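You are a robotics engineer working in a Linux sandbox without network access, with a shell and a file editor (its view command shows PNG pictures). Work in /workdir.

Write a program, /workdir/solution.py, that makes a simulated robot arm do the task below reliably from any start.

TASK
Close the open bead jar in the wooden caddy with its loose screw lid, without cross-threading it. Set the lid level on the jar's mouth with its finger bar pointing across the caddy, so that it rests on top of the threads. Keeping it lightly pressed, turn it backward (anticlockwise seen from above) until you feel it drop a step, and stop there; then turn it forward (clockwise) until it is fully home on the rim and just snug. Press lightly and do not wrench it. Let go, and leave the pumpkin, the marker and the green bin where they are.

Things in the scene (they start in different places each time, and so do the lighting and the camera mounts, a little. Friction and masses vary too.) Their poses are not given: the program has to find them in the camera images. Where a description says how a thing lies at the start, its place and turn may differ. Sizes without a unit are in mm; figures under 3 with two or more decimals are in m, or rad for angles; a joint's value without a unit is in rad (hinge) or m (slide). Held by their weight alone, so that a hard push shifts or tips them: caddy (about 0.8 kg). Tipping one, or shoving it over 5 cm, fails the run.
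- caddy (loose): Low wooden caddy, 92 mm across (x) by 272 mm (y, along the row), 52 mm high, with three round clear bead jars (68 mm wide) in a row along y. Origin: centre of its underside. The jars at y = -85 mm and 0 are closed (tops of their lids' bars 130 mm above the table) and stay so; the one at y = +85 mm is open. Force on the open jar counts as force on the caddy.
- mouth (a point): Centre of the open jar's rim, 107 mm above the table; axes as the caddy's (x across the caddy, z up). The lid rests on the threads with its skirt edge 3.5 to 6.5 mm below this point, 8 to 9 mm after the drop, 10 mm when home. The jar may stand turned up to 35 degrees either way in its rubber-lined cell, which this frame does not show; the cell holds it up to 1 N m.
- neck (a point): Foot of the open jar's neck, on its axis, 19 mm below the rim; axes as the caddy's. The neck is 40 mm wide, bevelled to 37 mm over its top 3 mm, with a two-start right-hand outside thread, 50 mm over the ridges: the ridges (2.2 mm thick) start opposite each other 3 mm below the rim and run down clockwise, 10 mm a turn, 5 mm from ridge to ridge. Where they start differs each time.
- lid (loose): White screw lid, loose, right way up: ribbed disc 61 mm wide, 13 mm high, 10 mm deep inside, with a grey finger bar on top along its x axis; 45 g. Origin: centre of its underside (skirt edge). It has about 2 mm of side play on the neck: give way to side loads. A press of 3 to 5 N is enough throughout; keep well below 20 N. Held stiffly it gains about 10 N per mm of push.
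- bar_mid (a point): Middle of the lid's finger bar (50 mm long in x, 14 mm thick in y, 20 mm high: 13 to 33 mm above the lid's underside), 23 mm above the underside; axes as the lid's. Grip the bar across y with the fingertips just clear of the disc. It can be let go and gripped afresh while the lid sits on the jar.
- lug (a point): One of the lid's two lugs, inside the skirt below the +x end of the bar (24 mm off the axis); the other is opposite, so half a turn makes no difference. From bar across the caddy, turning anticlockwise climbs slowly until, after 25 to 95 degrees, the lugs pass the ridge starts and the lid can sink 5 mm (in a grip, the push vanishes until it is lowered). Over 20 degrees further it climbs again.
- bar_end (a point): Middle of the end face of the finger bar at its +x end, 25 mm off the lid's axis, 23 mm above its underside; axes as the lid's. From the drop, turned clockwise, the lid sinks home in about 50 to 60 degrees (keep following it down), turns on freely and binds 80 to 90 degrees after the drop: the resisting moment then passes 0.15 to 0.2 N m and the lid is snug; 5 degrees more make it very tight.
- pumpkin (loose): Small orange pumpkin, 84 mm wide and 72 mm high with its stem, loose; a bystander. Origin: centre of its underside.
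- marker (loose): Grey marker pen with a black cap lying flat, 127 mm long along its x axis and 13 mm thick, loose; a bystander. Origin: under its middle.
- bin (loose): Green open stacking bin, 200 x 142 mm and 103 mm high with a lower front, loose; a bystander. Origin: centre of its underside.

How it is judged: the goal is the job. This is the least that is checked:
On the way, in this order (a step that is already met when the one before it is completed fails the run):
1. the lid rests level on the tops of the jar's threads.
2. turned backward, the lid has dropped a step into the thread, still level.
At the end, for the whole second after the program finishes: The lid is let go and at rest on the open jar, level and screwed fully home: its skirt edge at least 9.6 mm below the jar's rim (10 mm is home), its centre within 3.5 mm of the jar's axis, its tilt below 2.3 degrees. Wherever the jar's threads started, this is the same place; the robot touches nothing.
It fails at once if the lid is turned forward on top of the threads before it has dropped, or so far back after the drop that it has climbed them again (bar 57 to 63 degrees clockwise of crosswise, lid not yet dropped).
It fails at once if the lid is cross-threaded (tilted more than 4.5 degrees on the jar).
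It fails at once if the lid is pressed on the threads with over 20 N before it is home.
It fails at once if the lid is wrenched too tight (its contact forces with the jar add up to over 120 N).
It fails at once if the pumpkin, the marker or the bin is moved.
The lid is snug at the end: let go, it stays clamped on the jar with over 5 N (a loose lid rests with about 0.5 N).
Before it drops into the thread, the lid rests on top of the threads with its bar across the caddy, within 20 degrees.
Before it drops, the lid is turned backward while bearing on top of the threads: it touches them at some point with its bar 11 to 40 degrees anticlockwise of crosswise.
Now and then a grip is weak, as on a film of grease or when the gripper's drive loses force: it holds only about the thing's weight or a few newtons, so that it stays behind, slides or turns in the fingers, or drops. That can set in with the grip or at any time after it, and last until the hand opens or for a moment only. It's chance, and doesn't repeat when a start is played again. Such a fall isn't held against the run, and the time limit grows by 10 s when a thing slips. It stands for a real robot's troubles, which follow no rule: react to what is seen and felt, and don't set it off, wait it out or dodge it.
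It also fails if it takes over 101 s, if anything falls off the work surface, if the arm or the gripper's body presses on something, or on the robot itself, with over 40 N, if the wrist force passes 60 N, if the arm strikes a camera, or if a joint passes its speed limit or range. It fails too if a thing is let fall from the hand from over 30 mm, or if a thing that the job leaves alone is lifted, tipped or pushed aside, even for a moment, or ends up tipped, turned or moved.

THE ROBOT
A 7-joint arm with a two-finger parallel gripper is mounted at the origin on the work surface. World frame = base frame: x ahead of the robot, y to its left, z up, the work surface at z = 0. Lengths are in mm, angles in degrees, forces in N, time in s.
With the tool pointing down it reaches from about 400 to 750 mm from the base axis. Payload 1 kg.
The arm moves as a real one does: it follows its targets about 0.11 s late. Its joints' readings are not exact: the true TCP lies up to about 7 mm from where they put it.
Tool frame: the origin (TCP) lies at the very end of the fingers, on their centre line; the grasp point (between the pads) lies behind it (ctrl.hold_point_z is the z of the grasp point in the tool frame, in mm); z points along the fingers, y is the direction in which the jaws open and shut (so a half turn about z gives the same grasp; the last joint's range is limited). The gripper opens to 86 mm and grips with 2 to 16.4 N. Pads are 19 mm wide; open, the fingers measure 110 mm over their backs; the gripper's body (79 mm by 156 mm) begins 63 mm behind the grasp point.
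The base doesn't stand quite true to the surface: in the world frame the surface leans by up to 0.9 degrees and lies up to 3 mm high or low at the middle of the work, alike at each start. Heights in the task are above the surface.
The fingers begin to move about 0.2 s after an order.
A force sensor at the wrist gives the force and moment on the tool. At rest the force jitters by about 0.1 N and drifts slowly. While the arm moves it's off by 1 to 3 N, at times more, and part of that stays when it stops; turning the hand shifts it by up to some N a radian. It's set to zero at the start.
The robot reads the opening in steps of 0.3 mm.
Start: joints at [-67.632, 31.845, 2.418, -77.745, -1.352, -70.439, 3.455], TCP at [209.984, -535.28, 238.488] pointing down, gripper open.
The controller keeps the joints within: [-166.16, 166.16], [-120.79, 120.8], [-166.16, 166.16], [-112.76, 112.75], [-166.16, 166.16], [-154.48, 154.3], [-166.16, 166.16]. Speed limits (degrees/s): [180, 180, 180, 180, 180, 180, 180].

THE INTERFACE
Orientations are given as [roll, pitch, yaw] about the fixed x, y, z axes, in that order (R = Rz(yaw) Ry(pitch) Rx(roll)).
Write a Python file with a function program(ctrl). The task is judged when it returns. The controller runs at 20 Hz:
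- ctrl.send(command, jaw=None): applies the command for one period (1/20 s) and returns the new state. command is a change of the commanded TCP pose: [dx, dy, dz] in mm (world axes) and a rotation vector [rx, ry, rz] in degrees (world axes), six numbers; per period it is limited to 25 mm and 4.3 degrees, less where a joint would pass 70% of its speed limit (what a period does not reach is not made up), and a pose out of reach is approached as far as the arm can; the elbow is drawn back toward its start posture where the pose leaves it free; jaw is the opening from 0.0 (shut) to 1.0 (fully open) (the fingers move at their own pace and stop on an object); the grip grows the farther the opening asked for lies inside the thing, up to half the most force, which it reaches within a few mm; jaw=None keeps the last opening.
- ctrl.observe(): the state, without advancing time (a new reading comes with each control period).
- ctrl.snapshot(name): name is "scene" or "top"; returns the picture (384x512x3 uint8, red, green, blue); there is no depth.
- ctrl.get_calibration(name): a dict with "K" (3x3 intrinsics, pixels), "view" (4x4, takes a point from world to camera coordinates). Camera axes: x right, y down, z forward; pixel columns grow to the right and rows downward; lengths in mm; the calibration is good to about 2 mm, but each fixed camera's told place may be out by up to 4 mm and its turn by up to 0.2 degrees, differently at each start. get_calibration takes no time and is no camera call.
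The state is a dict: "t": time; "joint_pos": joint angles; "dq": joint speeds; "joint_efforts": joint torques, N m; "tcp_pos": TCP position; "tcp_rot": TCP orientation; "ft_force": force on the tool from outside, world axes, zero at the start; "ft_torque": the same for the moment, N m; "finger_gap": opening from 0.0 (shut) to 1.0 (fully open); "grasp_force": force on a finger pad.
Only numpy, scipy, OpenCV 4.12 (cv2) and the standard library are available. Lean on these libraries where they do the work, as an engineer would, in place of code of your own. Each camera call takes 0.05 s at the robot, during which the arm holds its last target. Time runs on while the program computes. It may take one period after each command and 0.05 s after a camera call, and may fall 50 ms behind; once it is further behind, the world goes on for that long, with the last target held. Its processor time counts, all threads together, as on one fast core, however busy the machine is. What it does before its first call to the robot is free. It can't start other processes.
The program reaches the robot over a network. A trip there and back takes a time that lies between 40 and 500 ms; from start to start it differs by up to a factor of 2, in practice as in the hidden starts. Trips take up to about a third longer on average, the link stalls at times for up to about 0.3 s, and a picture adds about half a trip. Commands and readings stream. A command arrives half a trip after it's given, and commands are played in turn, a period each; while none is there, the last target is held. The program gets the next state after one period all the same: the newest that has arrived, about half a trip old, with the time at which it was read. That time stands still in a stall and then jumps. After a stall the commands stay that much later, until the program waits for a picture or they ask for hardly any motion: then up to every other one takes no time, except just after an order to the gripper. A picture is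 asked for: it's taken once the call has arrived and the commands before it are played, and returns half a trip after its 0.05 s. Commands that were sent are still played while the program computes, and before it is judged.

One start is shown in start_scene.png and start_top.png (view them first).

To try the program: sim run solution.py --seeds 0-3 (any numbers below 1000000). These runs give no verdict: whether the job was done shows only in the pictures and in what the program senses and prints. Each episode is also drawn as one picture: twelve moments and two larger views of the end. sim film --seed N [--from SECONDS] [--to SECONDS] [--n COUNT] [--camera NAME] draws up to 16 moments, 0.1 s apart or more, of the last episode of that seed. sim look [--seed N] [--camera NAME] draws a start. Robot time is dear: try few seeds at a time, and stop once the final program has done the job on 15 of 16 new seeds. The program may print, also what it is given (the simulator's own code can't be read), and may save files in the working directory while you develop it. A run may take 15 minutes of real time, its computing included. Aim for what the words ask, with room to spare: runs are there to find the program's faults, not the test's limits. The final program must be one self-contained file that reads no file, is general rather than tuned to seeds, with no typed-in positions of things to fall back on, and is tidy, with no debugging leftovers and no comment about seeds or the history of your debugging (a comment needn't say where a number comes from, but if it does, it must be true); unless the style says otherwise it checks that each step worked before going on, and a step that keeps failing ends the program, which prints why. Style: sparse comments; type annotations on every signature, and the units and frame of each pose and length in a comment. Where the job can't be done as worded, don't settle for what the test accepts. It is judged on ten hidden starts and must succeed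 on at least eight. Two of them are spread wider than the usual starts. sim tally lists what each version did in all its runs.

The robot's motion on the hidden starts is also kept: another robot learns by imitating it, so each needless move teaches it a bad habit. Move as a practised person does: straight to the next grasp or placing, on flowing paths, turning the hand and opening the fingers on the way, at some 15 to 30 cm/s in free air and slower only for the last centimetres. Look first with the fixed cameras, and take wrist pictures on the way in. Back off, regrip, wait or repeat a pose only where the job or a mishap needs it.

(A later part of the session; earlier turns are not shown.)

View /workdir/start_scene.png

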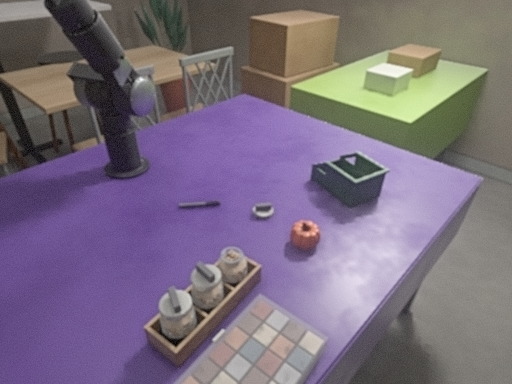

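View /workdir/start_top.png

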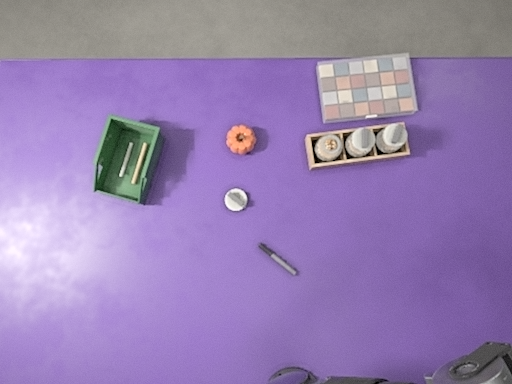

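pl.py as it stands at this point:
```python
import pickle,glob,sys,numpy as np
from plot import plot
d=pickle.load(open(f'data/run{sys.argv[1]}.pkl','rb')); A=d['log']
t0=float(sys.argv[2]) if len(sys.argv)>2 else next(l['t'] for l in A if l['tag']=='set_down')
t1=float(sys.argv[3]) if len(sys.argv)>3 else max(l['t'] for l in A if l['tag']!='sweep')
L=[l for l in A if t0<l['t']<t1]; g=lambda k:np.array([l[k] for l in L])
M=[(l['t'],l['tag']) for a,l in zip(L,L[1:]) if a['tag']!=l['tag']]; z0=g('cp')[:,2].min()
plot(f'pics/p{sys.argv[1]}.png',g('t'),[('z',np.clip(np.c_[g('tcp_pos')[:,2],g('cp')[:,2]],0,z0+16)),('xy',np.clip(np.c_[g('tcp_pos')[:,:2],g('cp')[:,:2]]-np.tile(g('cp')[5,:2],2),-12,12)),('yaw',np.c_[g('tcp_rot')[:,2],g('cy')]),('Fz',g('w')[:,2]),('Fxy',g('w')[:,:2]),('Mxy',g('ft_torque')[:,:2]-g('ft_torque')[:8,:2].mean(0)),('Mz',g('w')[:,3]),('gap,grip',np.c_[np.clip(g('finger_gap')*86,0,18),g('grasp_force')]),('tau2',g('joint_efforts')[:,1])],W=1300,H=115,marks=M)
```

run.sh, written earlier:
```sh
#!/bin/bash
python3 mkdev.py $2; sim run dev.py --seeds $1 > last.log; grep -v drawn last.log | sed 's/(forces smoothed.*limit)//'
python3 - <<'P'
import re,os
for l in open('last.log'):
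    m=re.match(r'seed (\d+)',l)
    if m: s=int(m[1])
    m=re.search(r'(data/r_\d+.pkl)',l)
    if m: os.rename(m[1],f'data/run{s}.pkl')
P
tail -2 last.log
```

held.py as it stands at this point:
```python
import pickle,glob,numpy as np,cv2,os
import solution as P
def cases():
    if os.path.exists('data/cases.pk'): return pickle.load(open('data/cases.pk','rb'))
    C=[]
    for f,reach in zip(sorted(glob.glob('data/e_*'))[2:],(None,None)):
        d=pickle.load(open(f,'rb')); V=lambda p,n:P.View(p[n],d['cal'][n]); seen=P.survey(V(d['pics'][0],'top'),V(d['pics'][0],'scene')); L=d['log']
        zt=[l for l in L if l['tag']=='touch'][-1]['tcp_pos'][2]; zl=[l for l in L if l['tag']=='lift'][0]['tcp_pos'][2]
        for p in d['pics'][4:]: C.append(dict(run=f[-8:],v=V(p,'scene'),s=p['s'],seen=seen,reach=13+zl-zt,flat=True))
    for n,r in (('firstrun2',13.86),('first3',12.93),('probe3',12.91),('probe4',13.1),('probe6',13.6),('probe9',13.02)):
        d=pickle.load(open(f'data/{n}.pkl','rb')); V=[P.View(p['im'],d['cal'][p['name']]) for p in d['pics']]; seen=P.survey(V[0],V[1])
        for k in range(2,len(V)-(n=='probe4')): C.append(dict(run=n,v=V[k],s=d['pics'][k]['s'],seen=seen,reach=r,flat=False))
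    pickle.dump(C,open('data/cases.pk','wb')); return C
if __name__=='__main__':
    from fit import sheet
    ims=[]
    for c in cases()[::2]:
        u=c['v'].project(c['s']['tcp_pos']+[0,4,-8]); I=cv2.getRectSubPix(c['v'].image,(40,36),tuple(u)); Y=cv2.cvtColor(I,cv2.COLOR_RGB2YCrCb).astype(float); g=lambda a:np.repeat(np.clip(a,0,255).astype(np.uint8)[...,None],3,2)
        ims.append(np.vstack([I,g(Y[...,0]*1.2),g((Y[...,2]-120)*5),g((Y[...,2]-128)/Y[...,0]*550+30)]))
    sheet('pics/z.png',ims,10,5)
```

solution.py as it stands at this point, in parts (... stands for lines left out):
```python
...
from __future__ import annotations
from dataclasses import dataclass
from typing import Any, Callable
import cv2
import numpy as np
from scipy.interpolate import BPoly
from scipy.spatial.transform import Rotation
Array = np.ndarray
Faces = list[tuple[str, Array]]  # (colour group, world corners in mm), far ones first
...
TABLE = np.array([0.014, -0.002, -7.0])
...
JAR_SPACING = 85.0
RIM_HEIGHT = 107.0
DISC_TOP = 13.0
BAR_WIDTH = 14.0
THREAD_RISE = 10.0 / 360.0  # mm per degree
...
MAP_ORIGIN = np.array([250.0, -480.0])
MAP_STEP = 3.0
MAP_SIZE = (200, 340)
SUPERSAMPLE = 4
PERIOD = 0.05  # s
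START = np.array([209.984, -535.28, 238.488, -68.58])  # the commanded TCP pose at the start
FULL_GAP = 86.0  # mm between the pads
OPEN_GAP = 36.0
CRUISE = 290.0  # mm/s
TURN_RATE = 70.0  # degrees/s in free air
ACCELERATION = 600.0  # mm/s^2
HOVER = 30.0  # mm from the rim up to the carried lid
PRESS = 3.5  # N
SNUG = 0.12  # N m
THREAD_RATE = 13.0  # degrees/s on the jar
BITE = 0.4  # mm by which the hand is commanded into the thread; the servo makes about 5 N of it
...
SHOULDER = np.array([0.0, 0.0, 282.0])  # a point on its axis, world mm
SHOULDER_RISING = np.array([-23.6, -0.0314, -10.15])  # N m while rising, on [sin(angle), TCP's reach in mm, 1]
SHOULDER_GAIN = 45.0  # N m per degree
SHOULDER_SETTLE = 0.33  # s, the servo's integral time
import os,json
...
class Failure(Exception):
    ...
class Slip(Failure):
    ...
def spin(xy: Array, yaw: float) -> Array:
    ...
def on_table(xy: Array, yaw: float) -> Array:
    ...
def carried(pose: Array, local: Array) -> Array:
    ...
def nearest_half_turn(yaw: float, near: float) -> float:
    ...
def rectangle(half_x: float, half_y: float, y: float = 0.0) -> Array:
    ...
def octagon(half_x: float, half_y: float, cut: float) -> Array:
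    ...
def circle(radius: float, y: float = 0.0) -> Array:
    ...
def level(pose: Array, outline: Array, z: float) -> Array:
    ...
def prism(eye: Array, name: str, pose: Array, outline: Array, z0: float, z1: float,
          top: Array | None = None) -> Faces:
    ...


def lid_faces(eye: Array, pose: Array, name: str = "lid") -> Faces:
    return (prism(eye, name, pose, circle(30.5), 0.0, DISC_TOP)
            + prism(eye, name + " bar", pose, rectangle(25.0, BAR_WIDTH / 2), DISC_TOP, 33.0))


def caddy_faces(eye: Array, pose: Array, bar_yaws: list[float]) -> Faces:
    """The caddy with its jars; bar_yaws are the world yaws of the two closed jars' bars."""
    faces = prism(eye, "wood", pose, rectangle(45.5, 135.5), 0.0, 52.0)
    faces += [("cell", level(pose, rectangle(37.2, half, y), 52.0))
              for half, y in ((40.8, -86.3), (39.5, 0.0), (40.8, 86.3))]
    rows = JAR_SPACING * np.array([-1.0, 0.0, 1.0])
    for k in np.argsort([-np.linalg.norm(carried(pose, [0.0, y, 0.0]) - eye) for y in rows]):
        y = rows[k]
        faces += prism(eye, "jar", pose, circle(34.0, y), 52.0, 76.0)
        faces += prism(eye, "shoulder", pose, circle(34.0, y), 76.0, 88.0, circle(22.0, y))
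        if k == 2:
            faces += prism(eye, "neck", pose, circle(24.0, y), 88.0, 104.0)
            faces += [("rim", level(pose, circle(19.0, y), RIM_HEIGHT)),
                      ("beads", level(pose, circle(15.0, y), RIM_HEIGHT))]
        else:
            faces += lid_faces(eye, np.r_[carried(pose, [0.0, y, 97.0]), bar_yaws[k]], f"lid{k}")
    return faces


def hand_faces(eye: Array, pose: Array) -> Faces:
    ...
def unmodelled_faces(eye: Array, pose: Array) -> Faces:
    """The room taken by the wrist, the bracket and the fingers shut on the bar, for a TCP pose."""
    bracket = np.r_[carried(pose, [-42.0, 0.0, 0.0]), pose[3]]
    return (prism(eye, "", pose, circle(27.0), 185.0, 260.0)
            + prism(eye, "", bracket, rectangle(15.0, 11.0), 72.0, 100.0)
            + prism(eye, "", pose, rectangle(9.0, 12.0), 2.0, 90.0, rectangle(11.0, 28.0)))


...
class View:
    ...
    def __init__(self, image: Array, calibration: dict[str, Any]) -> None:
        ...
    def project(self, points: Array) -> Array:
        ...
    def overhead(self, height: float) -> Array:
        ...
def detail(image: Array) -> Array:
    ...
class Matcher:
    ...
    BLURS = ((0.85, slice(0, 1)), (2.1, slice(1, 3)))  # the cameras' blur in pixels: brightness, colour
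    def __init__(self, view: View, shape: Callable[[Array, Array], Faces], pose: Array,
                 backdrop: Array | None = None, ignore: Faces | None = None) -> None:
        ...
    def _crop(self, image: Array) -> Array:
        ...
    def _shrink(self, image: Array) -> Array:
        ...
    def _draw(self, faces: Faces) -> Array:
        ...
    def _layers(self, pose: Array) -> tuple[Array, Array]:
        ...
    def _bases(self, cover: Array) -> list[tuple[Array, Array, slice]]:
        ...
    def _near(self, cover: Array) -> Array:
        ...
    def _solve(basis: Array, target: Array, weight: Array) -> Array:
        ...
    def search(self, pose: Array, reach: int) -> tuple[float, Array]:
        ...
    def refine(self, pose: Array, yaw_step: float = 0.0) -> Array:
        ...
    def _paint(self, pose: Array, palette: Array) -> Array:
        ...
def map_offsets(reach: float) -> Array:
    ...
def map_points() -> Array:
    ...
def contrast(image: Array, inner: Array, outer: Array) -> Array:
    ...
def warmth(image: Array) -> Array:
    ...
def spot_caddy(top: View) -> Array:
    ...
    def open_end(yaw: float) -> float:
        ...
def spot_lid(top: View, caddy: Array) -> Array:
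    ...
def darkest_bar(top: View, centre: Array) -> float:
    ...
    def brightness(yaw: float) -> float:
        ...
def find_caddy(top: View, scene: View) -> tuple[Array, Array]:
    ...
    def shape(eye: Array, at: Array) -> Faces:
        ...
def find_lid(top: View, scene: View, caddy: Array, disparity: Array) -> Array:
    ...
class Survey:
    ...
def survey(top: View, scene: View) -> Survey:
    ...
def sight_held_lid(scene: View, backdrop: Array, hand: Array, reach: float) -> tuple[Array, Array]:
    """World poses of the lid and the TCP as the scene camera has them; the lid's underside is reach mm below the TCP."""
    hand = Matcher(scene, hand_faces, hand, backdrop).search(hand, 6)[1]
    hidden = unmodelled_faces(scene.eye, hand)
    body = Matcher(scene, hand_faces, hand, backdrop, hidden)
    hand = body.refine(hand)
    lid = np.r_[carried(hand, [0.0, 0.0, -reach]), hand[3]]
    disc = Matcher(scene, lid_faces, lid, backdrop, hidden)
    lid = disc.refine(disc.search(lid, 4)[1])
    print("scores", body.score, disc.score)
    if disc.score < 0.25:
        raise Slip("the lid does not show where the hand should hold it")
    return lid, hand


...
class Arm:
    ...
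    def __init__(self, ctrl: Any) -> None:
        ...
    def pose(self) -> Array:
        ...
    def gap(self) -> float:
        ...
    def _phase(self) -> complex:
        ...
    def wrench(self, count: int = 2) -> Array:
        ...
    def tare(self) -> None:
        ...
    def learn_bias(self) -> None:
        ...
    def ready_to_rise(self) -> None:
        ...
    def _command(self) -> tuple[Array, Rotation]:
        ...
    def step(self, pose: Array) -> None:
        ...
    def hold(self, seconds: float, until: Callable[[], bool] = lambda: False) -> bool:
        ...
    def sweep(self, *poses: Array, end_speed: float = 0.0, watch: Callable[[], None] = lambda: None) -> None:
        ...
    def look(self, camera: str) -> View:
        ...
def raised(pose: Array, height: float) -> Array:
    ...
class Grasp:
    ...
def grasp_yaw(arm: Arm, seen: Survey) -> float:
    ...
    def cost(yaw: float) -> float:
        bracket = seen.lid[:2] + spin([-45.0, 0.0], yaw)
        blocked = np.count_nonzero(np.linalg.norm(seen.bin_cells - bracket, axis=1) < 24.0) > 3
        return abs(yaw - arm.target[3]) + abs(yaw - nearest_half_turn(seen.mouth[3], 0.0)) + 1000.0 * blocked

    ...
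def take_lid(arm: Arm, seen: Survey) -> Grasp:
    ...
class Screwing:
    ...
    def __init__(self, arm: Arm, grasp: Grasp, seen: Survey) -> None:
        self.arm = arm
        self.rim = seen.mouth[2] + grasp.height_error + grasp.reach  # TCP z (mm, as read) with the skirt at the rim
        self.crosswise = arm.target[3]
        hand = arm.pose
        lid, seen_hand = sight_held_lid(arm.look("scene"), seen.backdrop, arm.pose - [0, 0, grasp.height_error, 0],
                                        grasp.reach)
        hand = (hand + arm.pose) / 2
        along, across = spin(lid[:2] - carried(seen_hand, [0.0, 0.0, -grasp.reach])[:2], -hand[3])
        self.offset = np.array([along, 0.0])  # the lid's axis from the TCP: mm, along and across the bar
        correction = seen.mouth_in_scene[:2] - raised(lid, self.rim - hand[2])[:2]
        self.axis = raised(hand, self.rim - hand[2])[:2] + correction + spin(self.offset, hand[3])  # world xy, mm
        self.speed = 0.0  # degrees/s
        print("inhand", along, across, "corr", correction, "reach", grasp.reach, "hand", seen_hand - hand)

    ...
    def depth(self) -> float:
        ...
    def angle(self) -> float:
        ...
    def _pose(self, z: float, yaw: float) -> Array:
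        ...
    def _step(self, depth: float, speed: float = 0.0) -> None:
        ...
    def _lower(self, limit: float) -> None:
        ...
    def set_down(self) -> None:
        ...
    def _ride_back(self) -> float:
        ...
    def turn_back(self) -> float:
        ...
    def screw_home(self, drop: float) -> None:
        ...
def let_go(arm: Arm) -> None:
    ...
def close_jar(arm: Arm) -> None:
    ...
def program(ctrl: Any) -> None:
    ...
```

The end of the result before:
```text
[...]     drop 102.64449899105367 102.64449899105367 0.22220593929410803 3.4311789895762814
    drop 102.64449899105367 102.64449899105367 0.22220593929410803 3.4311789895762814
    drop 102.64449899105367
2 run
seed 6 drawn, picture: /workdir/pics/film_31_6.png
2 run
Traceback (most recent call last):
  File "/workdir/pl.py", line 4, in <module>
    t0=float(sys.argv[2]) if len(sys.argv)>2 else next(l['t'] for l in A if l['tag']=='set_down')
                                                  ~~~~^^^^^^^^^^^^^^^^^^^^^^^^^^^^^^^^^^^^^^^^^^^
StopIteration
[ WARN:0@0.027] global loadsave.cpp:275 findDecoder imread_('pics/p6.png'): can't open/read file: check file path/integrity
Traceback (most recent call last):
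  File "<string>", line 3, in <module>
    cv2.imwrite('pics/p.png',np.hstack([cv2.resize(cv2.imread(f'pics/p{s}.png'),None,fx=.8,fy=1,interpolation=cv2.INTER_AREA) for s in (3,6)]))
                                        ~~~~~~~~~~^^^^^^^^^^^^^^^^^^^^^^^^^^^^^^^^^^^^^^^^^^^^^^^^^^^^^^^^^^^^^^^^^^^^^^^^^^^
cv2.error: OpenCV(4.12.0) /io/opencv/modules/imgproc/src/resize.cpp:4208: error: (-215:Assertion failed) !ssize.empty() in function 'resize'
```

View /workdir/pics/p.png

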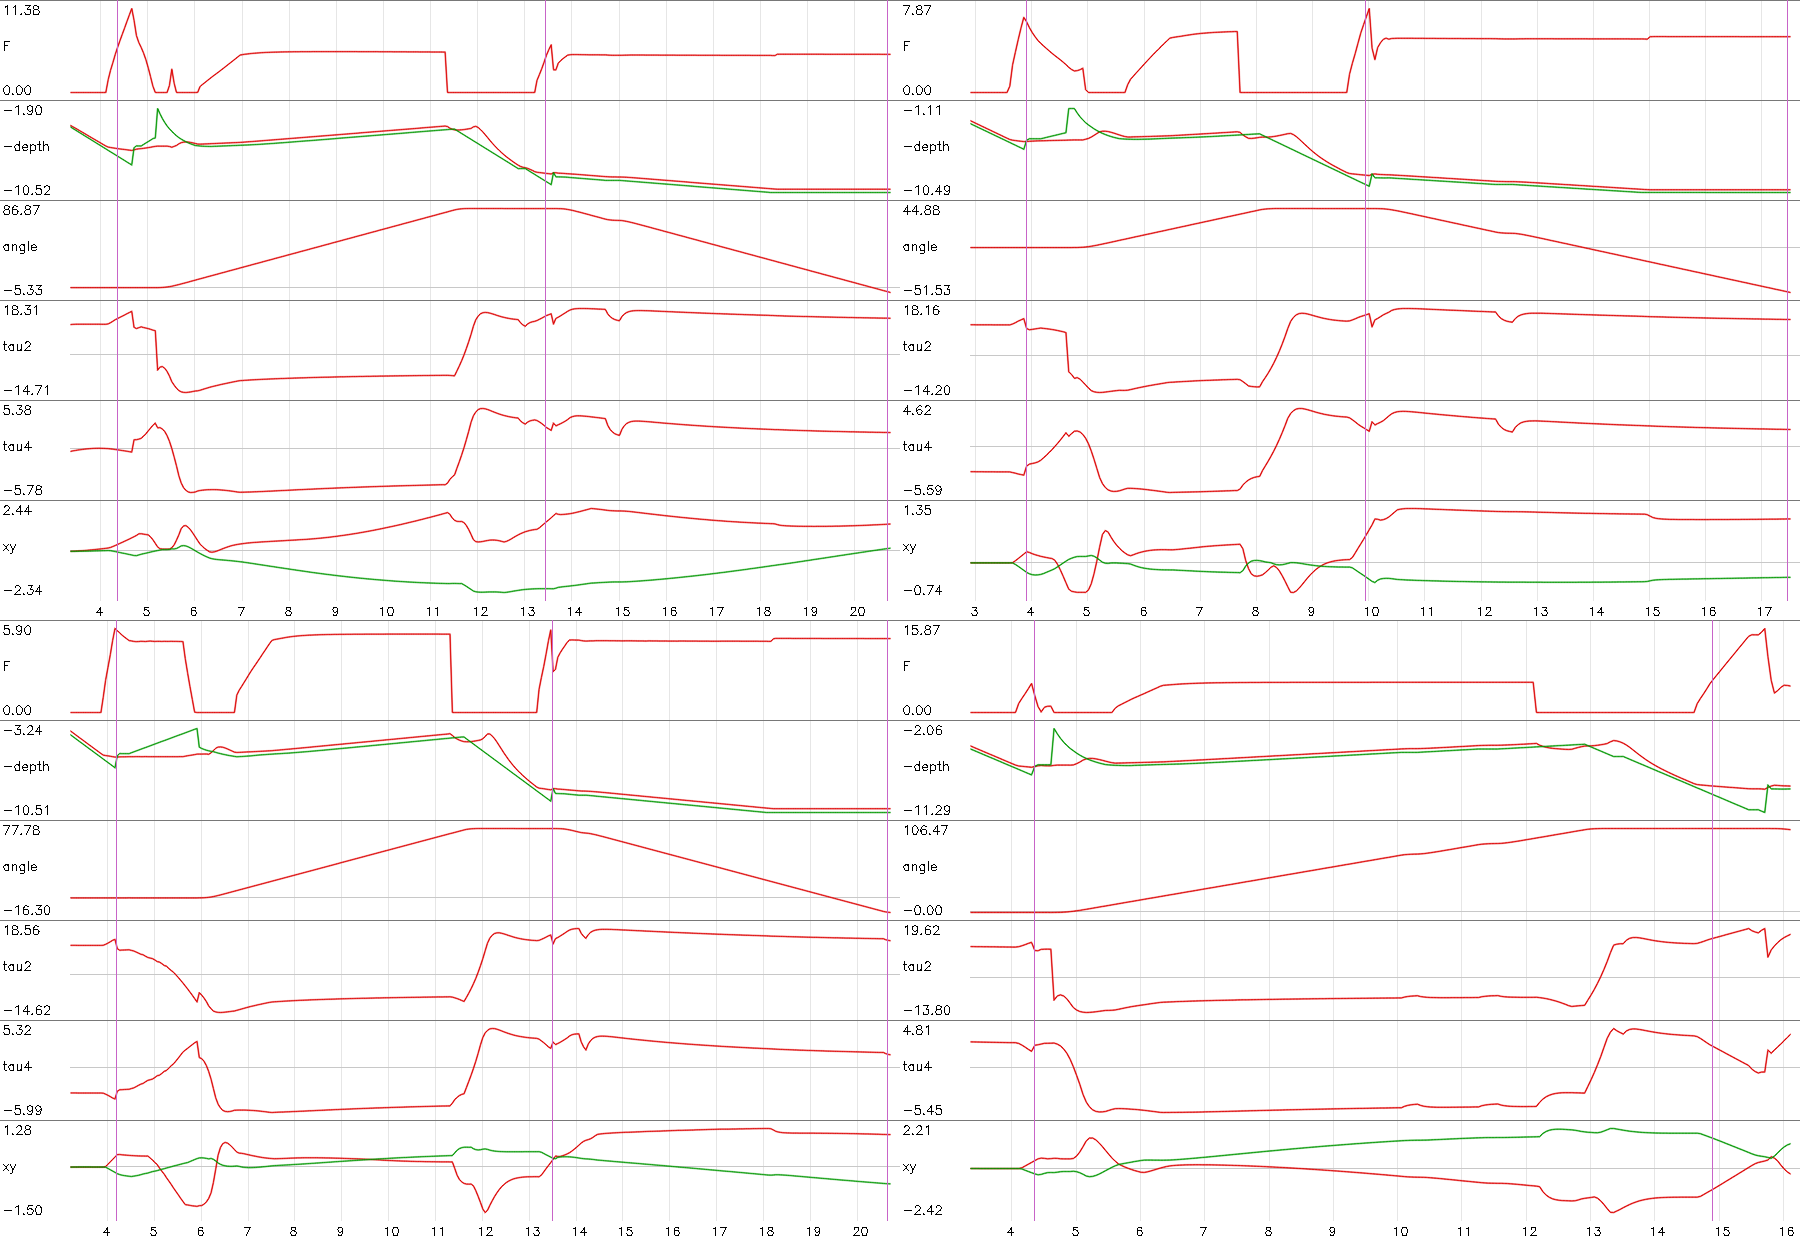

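```bash
cd /workdir; rm -f last.log; sed -i 's/grep -v drawn last.log/grep -v drawn last.log | uniq | cut -c1-200 | head -150/' run.sh; python3 - <<'E'
import pickle,numpy as np
np.set_printoptions(precision=2,suppress=True,linewidth=220)
for n in ('first3','probe3','run3'):
  L=pickle.load(open(f'data/{n}.pkl','rb'))['log']; k=max(i for i,l in enumerate(L) if l['tag']=='take_lid'); print(n)
  for l in L[k-14:k+22:2]+L[k+22:k+70:6]: print('  ',round(l['t'],2),l['cp'][2].round(2),l['tcp_pos'][2].round(2),l['w'],round(l['finger_gap']*86,1),round(l['grasp_force'],2))
E
python3 pl.py 3
```

View /workdir/pics/p3.png

```text
first3
   6.72 14.01 15.45 [-0.06 -0.28  1.08 -0.01] 35.9 0.21
   6.83 17.91 15.38 [-0.81 -0.46  3.62 -0.01] 35.9 1.8
   6.92 17.91 15.35 [-1.4  -0.62  5.68 -0.01] 35.9 3.13
   7.03 17.91 15.35 [-1.55 -0.49  6.76 -0.  ] 35.9 2.74
   7.12 17.91 15.36 [-0.56 -0.33  5.89 -0.  ] 35.9 2.57
   7.22 17.91 15.36 [-0.45 -0.28  5.81  0.01] 35.9 2.57
   7.32 17.91 15.36 [ 0.64 -1.18  5.15 -0.01] 27.3 1.98
   7.42 17.91 15.34 [ 0.49 -0.87  4.65 -0.01] 13.9 11.97
   7.53 22.41 15.34 [-1.34  0.55  6.62  0.01] 13.9 12.03
   7.62 32.91 15.34 [-0.29 -0.77  5.98  0.  ] 13.9 12.04
   7.72 49.41 15.41 [-0.2  -0.83  5.93 -0.01] 13.9 11.31
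   7.83 71.89 18.36 [-0.3  -1.41 -1.07  0.  ] 13.9 10.39
   7.92 99.47 30.63 [ 0.06 -0.82  0.13 -0.  ] 13.9 10.4
   8.03 124.44 47.66 [-1.07 -0.91 -0.61 -0.01] 13.9 10.4
   8.12 138.25 70.89 [ 0.7  -0.39 -0.18 -0.02] 13.9 10.4
   8.22 145.05 95.83 [ 0.1  -1.2  -0.54 -0.01] 13.9 10.4
   8.32 149.01 123.14 [-1.67  1.78  1.47 -0.03] 13.9 10.4
   8.43 151.48 137.53 [ 0.27 -1.21  2.39  0.  ] 13.9 10.4
   8.53 153.07 144.02 [ 0.48 -1.08  1.35 -0.01] 13.9 10.4
   8.82 155.07 153.79 [-0.27  0.14  0.17 -0.03] 13.9 10.4
   9.12 155.17 155.71 [ 0.9   0.58  0.04 -0.  ] 13.9 10.4
   9.43 154.6 155.82 [-1.43 -0.05  0.64 -0.02] 13.9 10.4
   9.72 154.04 155.26 [-0.37 -1.64  0.9  -0.01] 13.9 10.4
   10.03 153.8 154.75 [ 0.27 -1.12 -0.87 -0.01] 13.9 10.4
   10.32 153.8 154.7 [ 0.62 -1.2   0.09 -0.  ] 13.9 10.4
   10.99 131.66 150.51 [-0.17 -0.49  0.69 -0.01] 13.9 10.4
probe3
   6.8 14.01 15.46 [ 0.55 -0.08  1.26  0.  ] 35.9 0.21
   6.9 17.92 15.38 [-0.53 -0.4   3.56 -0.01] 35.9 1.8
   7.0 17.92 15.35 [-0.92 -0.35  5.78 -0.02] 35.9 3.13
   7.1 17.92 15.36 [-1.04 -0.47  7.13 -0.02] 35.9 2.73
   7.2 17.92 15.36 [ 0.05 -0.21  5.98  0.03] 35.9 2.57
   7.3 17.92 15.36 [ 0.25 -0.2   5.97  0.02] 35.9 2.57
   7.32 17.92 15.37 [ 0.29 -0.64  5.6   0.  ] 35.6 2.24
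   7.5 17.92 15.33 [-1.47  0.28  7.42  0.01] 13.9 11.96
   7.6 22.42 15.35 [-0.47  0.19  6.88  0.01] 13.9 12.01
   7.7 32.92 15.35 [ 0.3  -0.79  6.31 -0.01] 13.9 12.02
   7.8 49.41 15.51 [ 0.93 -1.14  4.46 -0.02] 13.9 10.41
   7.9 71.91 20.76 [-0.33 -1.62 -0.57 -0.  ] 13.9 4.7
   8.0 99.77 34.35 [0.74 0.35 0.55 0.01] 13.9 8.2
   8.1 127.43 52.95 [ 0.37 -1.27 -0.28 -0.  ] 13.9 8.2
   8.2 148.92 77.49 [ 0.3  -0.14  0.22  0.  ] 13.9 8.2
   8.3 159.76 105.83 [-0.69  0.46 -0.06 -0.  ] 13.9 8.2
   8.4 165.69 132.57 [ 0.07 -0.52  1.35 -0.03] 13.9 8.2
   8.5 169.32 151.46 [0.62 0.09 1.61 0.01] 13.9 8.2
   8.6 171.63 160.47 [ 1.64 -0.55  0.69  0.01] 13.9 8.2
   8.9 174.68 172.42 [-0.13 -0.09  0.12  0.  ] 13.9 8.2
   9.2 175.16 175.44 [ 1.63 -0.62  0.12 -0.01] 13.9 8.2
   9.5 174.69 175.8 [-0.62 -0.6   0.67  0.01] 13.9 8.2
   9.8 174.1 175.29 [ 1.29 -0.37  0.78 -0.01] 13.9 8.2
   10.1 173.8 174.75 [ 0.58 -0.06 -0.42 -0.  ] 13.9 8.2
   10.4 173.78 174.77 [-0.07 -0.83  0.05  0.  ] 13.9 8.2
   10.97 156.9 173.28 [ 0.25 -0.56  0.79  0.02] 13.9 8.2
run3
   6.82 14.01 15.45 [ 0.05 -0.09  0.95 -0.  ] 35.9 0.21
   6.92 17.91 15.39 [-0.98 -0.42  3.25 -0.01] 35.9 1.8
   7.02 17.91 15.35 [-1.31 -0.3   5.56 -0.01] 35.9 3.13
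   7.12 17.91 15.35 [-1.6  -0.62  6.86 -0.01] 35.9 2.74
   7.22 17.91 15.36 [-0.58 -0.32  5.78  0.02] 35.9 2.57
   7.31 17.91 15.35 [-0.3  -0.21  5.75  0.01] 35.9 2.58
   7.42 17.91 15.35 [-0.42 -0.18  5.81  0.01] 26.2 2.08
   7.52 17.91 15.33 [-1.54  0.34  7.2  -0.  ] 13.9 12.7
   7.62 22.41 15.34 [-1.16  0.43  6.3   0.02] 13.9 12.8
   7.72 32.91 15.33 [-0.18 -0.74  6.05 -0.01] 13.9 12.79
   7.82 49.41 15.68 [ 0.99 -1.01  2.7   0.  ] 13.9 10.38
   7.92 71.89 22.65 [-0.98 -1.29 -0.77 -0.01] 13.9 10.38
   8.02 99.46 37.02 [ 0.27 -0.1  -0.02  0.01] 13.9 10.38
   8.12 124.43 56.68 [ 0.26 -0.59 -0.66 -0.  ] 13.9 10.38
   8.22 138.24 81.92 [-0.32 -0.61 -0.58 -0.01] 13.9 10.38
   8.31 145.03 107.25 [-1.52  0.83  1.09 -0.  ] 13.9 10.38
   8.42 149.0 130.57 [-0.63  0.11  2.1  -0.01] 13.9 10.38
   8.52 151.47 140.67 [ 1.05 -0.71  1.37  0.01] 13.9 10.38
   8.62 153.06 146.16 [ 1.04 -0.35 -0.26 -0.02] 13.9 10.38
   8.92 155.05 154.15 [-1.05 -0.9  -0.34 -0.  ] 13.9 10.38
   9.22 155.16 155.77 [ 1.24 -0.04  1.21 -0.01] 13.9 10.38
   9.52 154.58 155.76 [ 0.28 -1.3   0.95 -0.02] 13.9 10.38
   9.82 154.03 155.14 [ 0.59 -0.15  0.68 -0.02] 13.9 10.38
   10.12 153.78 154.76 [ 0.37  0.26 -0.36 -0.02] 13.9 10.38
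   10.42 153.78 154.5 [-0.2   0.36 -0.3   0.01] 13.9 10.38
   11.03 131.61 151.09 [ 0.36 -0.5   0.52 -0.  ] 13.9 10.38
```

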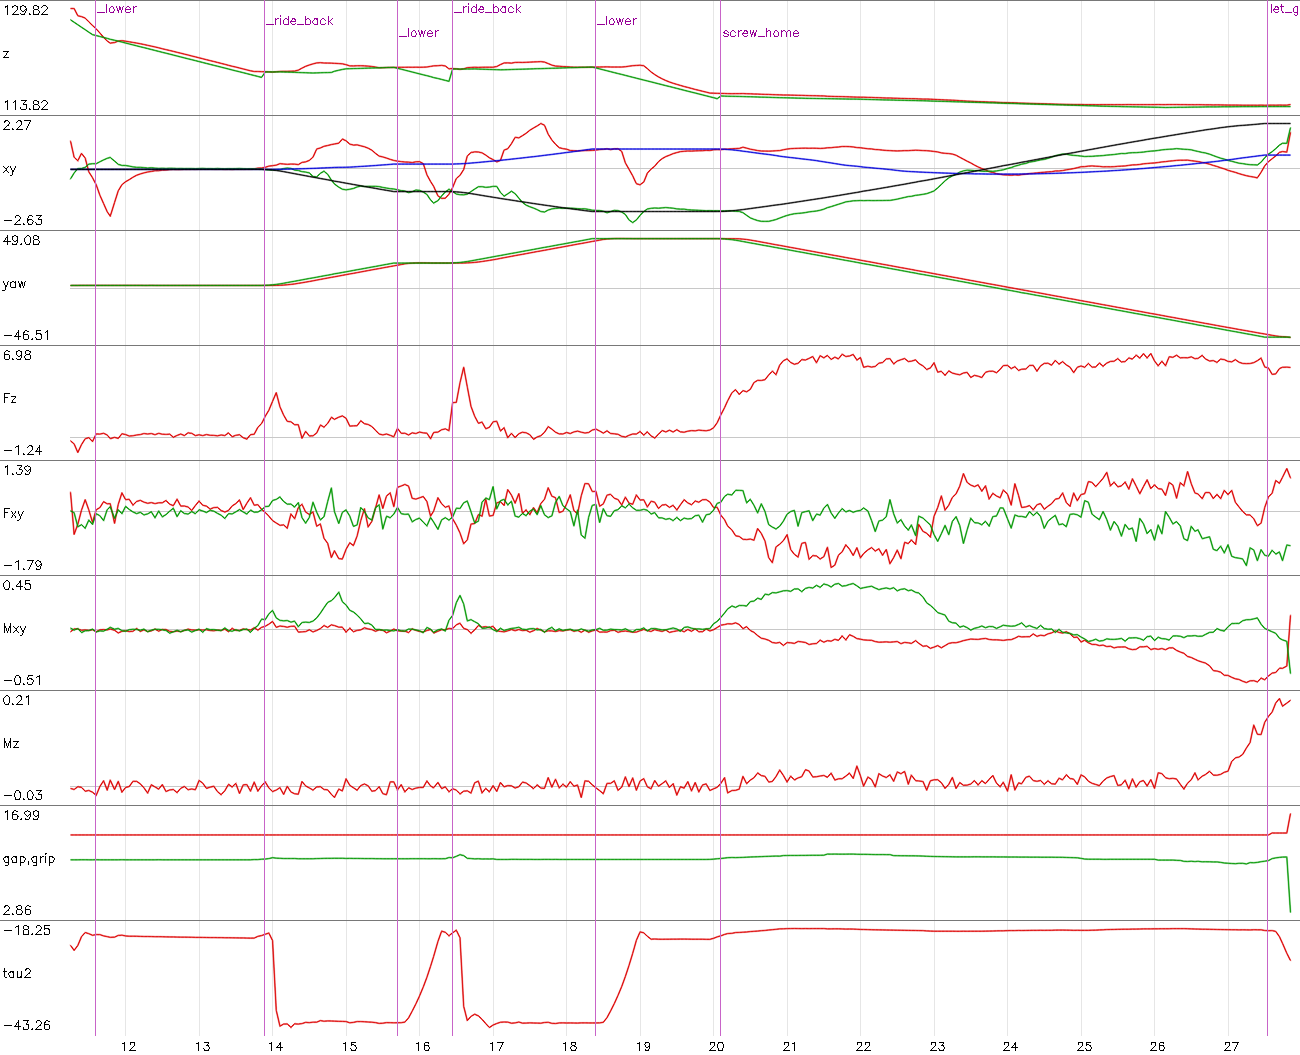

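```bash
cd /workdir; cat > th2.py <<'E'
import numpy as np,sys,cv2,itertools
import solution as P
from held import cases
np.set_printoptions(precision=1,suppress=True,linewidth=220)
C=cases()
def lidshape(n,side):
    def f(eye,pose):
        o=P.circle(30.5); F=[(a if side==8 else f's{int(a.split()[1])*side//8}',b) for a,b in P.prism(eye,'lid',pose,o,0,13)[:-1]]; k=24//n
        return F+[(f't{i}',P.level(pose,np.r_[o[np.arange(i*k,i*k+k+1)%24],[[0,0]]],13)) for i in range(n)]
    return f
def fitlid(c,n=8,side=8,inner=20,hp=None):
    v=c['v']; s=c['s']; hand=np.r_[s['tcp_pos']-[0,0,2.9],s['tcp_rot'][2]]; lid=np.r_[P.carried(hand,[0,0,-c['reach']]),hand[3]]
    if 'init' not in c: c['init']=P.sight_held_lid(v,c['seen'].backdrop,hand,c['reach'])
    l0,h0=c['init']; q=l0
    for i in range(2):
        hid=P.unmodelled_faces(v.eye,h0)+P.prism(v.eye,'',q,P.rectangle(24,6),14,32)+[('',P.level(q,P.circle(inner),13))]
        m=P.Matcher(v,lidshape(n,side),q,c['seen'].backdrop,hid); q=m.refine(q)
    return (q-lid)[:2]
def fithand(c,top=135):
    v=c['v']; s=c['s']; hand=np.r_[s['tcp_pos']-[0,0,2.9],s['tcp_rot'][2]]; h=c['init'][1]
    sh=lambda e,p:P.hand_faces(e,p)
    hid=P.unmodelled_faces(v.eye,h)+P.prism(v.eye,'',h,P.rectangle(26,82),top+20,200)+P.prism(v.eye,'',h,P.rectangle(10,30),84,92)
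    m=P.Matcher(v,sh,h,c['seen'].backdrop,hid); return (m.refine(h)-hand)[:2]
def ray(c,x): d=c['s']['tcp_pos']-c['v'].eye; return P.spin(x,-np.degrees(np.arctan2(d[1],d[0])))
if __name__=='__main__':
  import io,contextlib
  for c in C:
    with contextlib.redirect_stdout(io.StringIO()): r=[fitlid(c,n,sd) for n,sd in((4,8),(8,8),(12,8),(8,2))]
    hand=c['s']['tcp_pos'][:2]; print(c['run'][:9].ljust(9),f"{c['s']['tcp_rot'][2]:4.0f} {c['s']['tcp_pos'][2]:.0f}",'old',ray(c,c['init'][0][:2]-hand),*[ray(c,x) for x in r],'hand',ray(c,c['init'][1][:2]-hand),ray(c,fithand(c)),'xhat',ray(c,P.spin([1,0],c['s']['tcp_rot'][2])))
E
OMP_NUM_THREADS=1 python3 th2.py
```

```text
5703.pkl     6 138 old [ 3.2 -2.3] [ 1.6 -3.6] [ 0.8 -3.7] [ 1.  -3.8] [ 1.  -3.7] hand [-0.6 -3.9] [-0.3 -3.7] xhat [-0.8 -0.6]
5703.pkl    96 138 old [-1.4 -4.6] [-1.9 -4.3] [-1.6 -4.4] [-1.7 -4.4] [-1.2 -4.4] hand [ 0.3 -4.8] [ 2.3 -4.7] xhat [ 0.6 -0.8]
5703.pkl     6 138 old [ 4.2 -2.4] [ 2.3 -3.6] [ 2.1 -3.9] [ 2.3 -3.9] [ 2.3 -3.9] hand [ 0.4 -3.8] [ 0.6 -3.8] xhat [-0.8 -0.6]
5548.pkl   -18 139 old [ 3.7 -4.9] [ 2.8 -6. ] [ 3.1 -5.9] [ 2.9 -6.1] [ 2.8 -6.3] hand [ 1.6 -3.6] [ 1.4 -3.5] xhat [-1.  -0.1]
5548.pkl    72 139 old [ 1.1 -4.7] [ 0.  -4.5] [ 0.1 -4.4] [ 0.2 -4.9] [-0.1 -5.2] hand [-1.2 -3.5] [-1.7 -3. ] xhat [ 0.1 -1. ]
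5548.pkl   -18 139 old [ 4.2 -6.1] [ 2.6 -6.9] [ 2.4 -6.8] [ 2.7 -6.9] [ 2.1 -6.8] hand [ 1.1 -4. ] [ 0.9 -3.9] xhat [-1.  -0.1]
firstrun2  -19 154 old [ 5.5 -6.6] [ 4.  -7.1] [ 4.  -7.1] [ 3.9 -7.3] [ 3.9 -7.3] hand [ 3.6 -3.8] [ 2.3 -3.5] xhat [-1.  -0.1]
first3       4 156 old [ 4.2 -2. ] [ 0.4 -5.4] [ 0.6 -5.4] [ 0.4 -5.4] [ 0.7 -5.4] hand [ 4.6 -1.5] [ 3.6 -1.7] xhat [-0.8 -0.6]
probe3       4 176 old [-3.2 -4.3] [-3.5 -5.2] [-3.7 -5.1] [-3.9 -5.2] [-3.8 -5.2] hand [ 4.9 -1.5] [ 4.2 -1.6] xhat [-0.8 -0.6]
probe3       4 153 old [-1.  -4.1] [-5.1 -7.4] [-5.2 -7.4] [-5.6 -7.6] [-5.  -7.4] hand [ 2.7 -3.7] [ 2.6 -4. ] xhat [-0.8 -0.6]
probe4     -19 174 old [ 5.7 -3.5] [ 2.6 -5.3] [ 2.9 -5.2] [ 2.8 -5.2] [ 2.6 -5.5] hand [11.2 -0.1] [ 9.3 -0.2] xhat [-1.  -0.3]
probe4     -19 154 old [ 5.4 -4.2] [ 2.7 -6.4] [ 2.8 -6.3] [ 2.7 -6.4] [ 2.7 -6.4] hand [11.7 -1.3] [ 9.8 -1.2] xhat [-1.  -0.3]
probe6      -6 177 old [-2.2 -7. ] [-1.9 -9.4] [-2.1 -9.3] [-1.9 -9.3] [-2.1 -9.4] hand [ 7.1 -3.9] [ 5.5 -4.1] xhat [-0.9 -0.5]
probe6      -6 153 old [-0.5 -5.8] [ 0.5 -7.1] [-0.1 -7.5] [-0.7 -7.3] [ 0.2 -7.2] hand [ 5.7 -3.1] [ 4.4 -3.4] xhat [-0.9 -0.5]
probe6      84 153 old [ 3.7 -7. ] [ 3.7 -9.3] [ 3.9 -9.6] [ 3.3 -9.3] [ 4.1 -9.6] hand [ 5.4 -3.7] [ 6.  -3.8] xhat [ 0.4 -0.9]
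probe9      13 174 old [  1.2 -11.6] [  2.  -13.1] [  1.6 -13.1] [  1.4 -13.3] [  1.4 -13.3] hand [11.7 -3.3] [10.5 -3.5] xhat [-0.7 -0.7]
probe9      13 152 old [  0.8 -10.8] [  0.  -11.4] [  0.  -11.4] [ -0.1 -11.4] [ -0.  -11.4] hand [ 6.9 -3.5] [ 6.5 -3.5] xhat [-0.7 -0.7]
probe9     103 153 old [  9.5 -12.1] [  9.7 -11.8] [  9.5 -11.9] [  9.6 -12. ] [  8.9 -12.6] hand [ 9.4 -3.1] [ 9.7 -3.3] xhat [ 0.7 -0.7]
```

```bash
cd /workdir; cat > x_tilt.py <<'E'

def close_jar(arm):
    for k,(xy,yaw,gap) in enumerate((((570,40),-90,80),((570,40),-90,14),((570,40),0,80),((570,40),90,80))):
        p=on_table(np.array(xy,float),yaw); arm.opening=gap
        if k==0: arm.sweep(raised(p,210),raised(p,210),raised(p,11),end_speed=15)
        else: arm.sweep(raised(arm.target,15),raised(p,20),raised(p,11),end_speed=15)
        arm.hold(.5); arm.tare(); M=[]
        while arm.wrench()[2]<1.5 and arm.target[2]>-12: arm.step(raised(arm.target,-.15)); M.append(arm.state['ft_torque'])
        z=arm.pose[2]; arm.hold(.3); print('probe',yaw,gap,round(z-p[2],2),arm.state['tcp_rot'],arm.wrench(2),1000*(arm.state['ft_torque']-np.median(M,0)))
E
./run.sh 14 x_tilt.py
```

```text
seed 14: ran (23.95 s)
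  peaks : {'wrist_N': 6.45, 'joint_speed': 0.33}
  printed:
    probe -90 80 2.82 [-179.3    -0.13  -90.01] [-1.89  0.31  6.05 -0.02] [ 73.9  484.09 -15.  ]
    probe -90 14 2.83 [-179.23   -0.14  -90.  ] [-1.47 -0.43  6.04  0.  ] [-106.94  347.82    5.79]
    probe 0 80 3.05 [179.87  -0.8   -0.05] [-1.59  0.87  6.19 -0.07] [-101.55  332.32  -75.96]
    probe 90 80 2.73 [179.22   0.13  89.98] [-1.08  0.6   6.24 -0.04] [ 75.07 480.37 -39.64]
    data/r_1799229037654208407.pkl
1 run
seed 14 drawn, picture: /workdir/pics/film_32_14.png
1 run
```

```bash
cd /workdir; python3 - <<'E'
s=open('solution.py').read()
s=s.replace('''def caddy_faces(''','''def disc_faces(eye: Array, pose: Array) -> Faces:
    """The lid's disc with its top in sectors, as the hand shades it unevenly."""
    outline = circle(30.5)
    sectors = [np.r_[outline[np.arange(k, k + 4) % 24], [[0.0, 0.0]]] for k in range(0, 24, 3)]
    return (prism(eye, "side", pose, outline, 0.0, DISC_TOP)[:-1]
            + [(f"top {k}", level(pose, sector, DISC_TOP)) for k, sector in enumerate(sectors)])


def caddy_faces(''')
a=s.index("    hand = Matcher(scene, hand_faces, hand, backdrop).search"); b=s.index('    print("scores"')
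s=s[:a]+'''    hand = Matcher(scene, hand_faces, hand, backdrop).search(hand, 5)[1]
    for _ in range(2):
        body = Matcher(scene, hand_faces, hand, backdrop, unmodelled_faces(scene.eye, hand)
                       + prism(scene.eye, "", hand, rectangle(26.0, 82.0), 155.0, 200.0))
        hand = body.refine(hand)
    fingers = unmodelled_faces(scene.eye, hand)
    lid = np.r_[carried(hand, [0.0, 0.0, -reach]), hand[3]]
    lid = Matcher(scene, lid_faces, lid, backdrop, fingers).search(lid, 4)[1]
    for _ in range(2):
        middle = prism(scene.eye, "", lid, rectangle(24.0, 6.0), 14.0, 32.0) + [("", level(lid, circle(20.0), DISC_TOP))]
        disc = Matcher(scene, disc_faces, lid, backdrop, fingers + middle)
        lid = disc.refine(lid)
'''+s[b:]
s=s.replace('''    return (prism(eye, "", pose, circle(27.0), 185.0, 260.0)
            + prism(eye, "", bracket, rectangle(15.0, 11.0), 72.0, 100.0)
''','''    return (prism(eye, "", bracket, rectangle(15.0, 11.0), 72.0, 100.0)
            + prism(eye, "", pose, rectangle(10.0, 30.0), 84.0, 92.0)
''')
s=s.replace('''        hand = arm.pose
        lid, seen''','''        lid, seen''').replace("hand = (hand + arm.pose) / 2","hand = arm.pose")
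s=s.replace("return abs(yaw - arm.target[3]) + abs(","return 0.3 * abs(yaw - arm.target[3]) + abs(")
open('solution.py','w').write(s)
E
cat > x_probe.py <<'E'

def close_jar(arm):
    seen = survey(arm.look("top"), arm.look("scene"))
    seen.lid[:2]=spin(seen.lid[:2],-.55)
    grasp = take_lid(arm, seen)
    hover = raised(seen.mouth, 34 + grasp.reach + grasp.height_error); hover[:2]=spin(hover[:2],-.55)
    above = raised(arm.target, hover[2] - arm.target[2] + 5.0)
    arm.sweep(above, above, hover); arm.hold(0.3)
    lid = Screwing(arm, grasp, seen); ax0=lid.axis.copy(); y0=lid.crosswise; t0=ax0-spin(lid.offset,y0); print('grasp',grasp.pose,seen.lid)
    def go(xy,depth,yaw): arm.sweep(np.r_[xy,lid.rim-depth,yaw])
    res={}
    for d in (0,-90,90):
        yaw=y0+d; c=ax0-spin(lid.offset,yaw)
        if d: go(arm.target[:2],-34,arm.target[3]); go(c,-34,yaw); arm.hold(.3); arm.look('scene')
        go(c,-3,yaw); arm.hold(.4); arm.tare()
        while arm.wrench()[2]<1.2 and lid.rim-arm.target[2]<3.0: arm.step(arm.target-[0,0,.25,0])
        arm.hold(.4)
        if lid.depth<2.3: print('blocked',d,lid.depth); continue
        u=spin(np.array([1.,0]),yaw); hit=[]; m0=np.mean([ (arm.hold(.05),arm.state['ft_torque'])[1] for i in range(5)],0); M=[0,0]
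        for sg in (1,-1):
            n=0
            while n<90:
                arm.step(arm.target+np.r_[u*sg*.125,0,0]); n+=1; m=arm.state['ft_torque']-m0; M.append(m[1]*u[0]-m[0]*u[1])
                if np.mean(M[-2:])*sg>.09: break
            hit.append((arm.pose[:2]-t0)@u); print(' hit',round(hit[-1],2),round(lid.depth,2),end='')
        res[d]=np.mean(hit); print(); go(c,2.6,yaw)
    if len(res)==3:
        e=-(res[90]+res[-90])/2; print('TRUTH e',round(e,2),'est',lid.offset[0].round(2),'tcp err',np.array([res[0],(res[90]-res[-90])/2]))
    go(arm.target[:2],-20,arm.target[3])
E
./run.sh 0,5,8,14 x_probe.py; for s in 0 5 8 14; do cp data/run$s.pkl data/probeb$s.pkl; done
```

```text
seed 0: ran (42.63 s, 0.82 s of it while the program computed)
  peaks : {'wrist_N': 3.53, 'joint_speed': 0.37}
  printed:
    touch [-0.15 -0.01  3.04  0.  ]
    scores 0.5432653725147247 0.7768638730049133
    inhand 0.7266744338371892 2.064969281505595 corr [-0.08 -2.57] reach 14.28012634158394 hand [-6.83  7.75 -3.04  0.  ]
    grasp [545.61 320.95  17.29  10.79] [546.14 321.16  -0.03  10.79]
     hit 2.09 3.46 hit -2.71 3.12
     hit 2.6 3.19 hit -3.2 3.57
     hit 4.83 3.26 hit -0.36 3.13
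    TRUTH e -0.97 est 0.73 tcp err [-0.31  1.27]
    data/r_1799229128427012137.pkl
seed 5: ran (42.72 s, 0.72 s of it while the program computed)
  peaks : {'wrist_N': 10.88, 'joint_speed': 0.48}
  printed:
    touch [ 0.25 -0.3   2.82 -0.04]
    scores 0.5922446846961975 0.8214862942695618
    inhand -0.6195726511707503 2.1007704387684716 corr [ 3.35 -0.89] reach 12.939475684673416 hand [-2.06  3.14 -2.82  0.  ]
    grasp [ 436.98  269.3    14.28 -110.86] [436.82 270.44  -1.48  69.13]
     hit 3.58 3.1 hit -1.53 3.92
     hit 3.43 2.95 hit -2.82 2.91
     hit 5.42 2.98 hit -0.92 2.88
    TRUTH e -1.28 est -0.62 tcp err [1.02 0.97]
    data/r_1799229144803432611.pkl
seed 8: ran (24.99 s, 0.8 s of it while the program computed)
  peaks : {'wrist_N': 10.4, 'joint_speed': 0.47}
  printed:
    touch [-0.03 -0.01  2.67 -0.02]
    scores 0.741256594657898 0.7287835776805878
    inhand -8.92380640366155 12.522372000716244 corr [11.55 -8.8 ] reach 13.451093572371452 hand [ 4.38  3.17 -2.67  0.  ]
    grasp [476.83 151.25  15.46 -31.93] [477.81 151.41  -0.66 -31.93]
    blocked 0 0.33930386401638657
    blocked -90 0.8381004143155337
    blocked 90 1.3674795773477513
    data/r_1799229125958164484.pkl
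seed 14: ran (40.46 s, 0.83 s of it while the program computed)
  peaks : {'wrist_N': 8.64, 'joint_speed': 0.5}
  printed:
    touch [-0.1   0.25  2.66  0.03]
    scores 0.4894298315048218 0.7656428962945938
    inhand 6.834876165138372 2.417001768526503 corr [-1.09 -5.82] reach 13.920857809880623 hand [-2.63  5.43 -2.66  0.  ]
    grasp [406.22 137.17  14.99 -56.68] [407.67 138.03  -1.6  -56.58]
     hit 2.43 3.09 hit -3.57 2.88
     hit -3.67 3.08 hit -9.2 2.86
     hit -6.07 2.94 hit -14.59 2.99
    TRUTH e 8.38 est 6.83 tcp err [-0.57 -1.95]
    data/r_1799229128484652453.pkl
4 run
seed 14 drawn, picture: /workdir/pics/film_36_14.png
4 run
```

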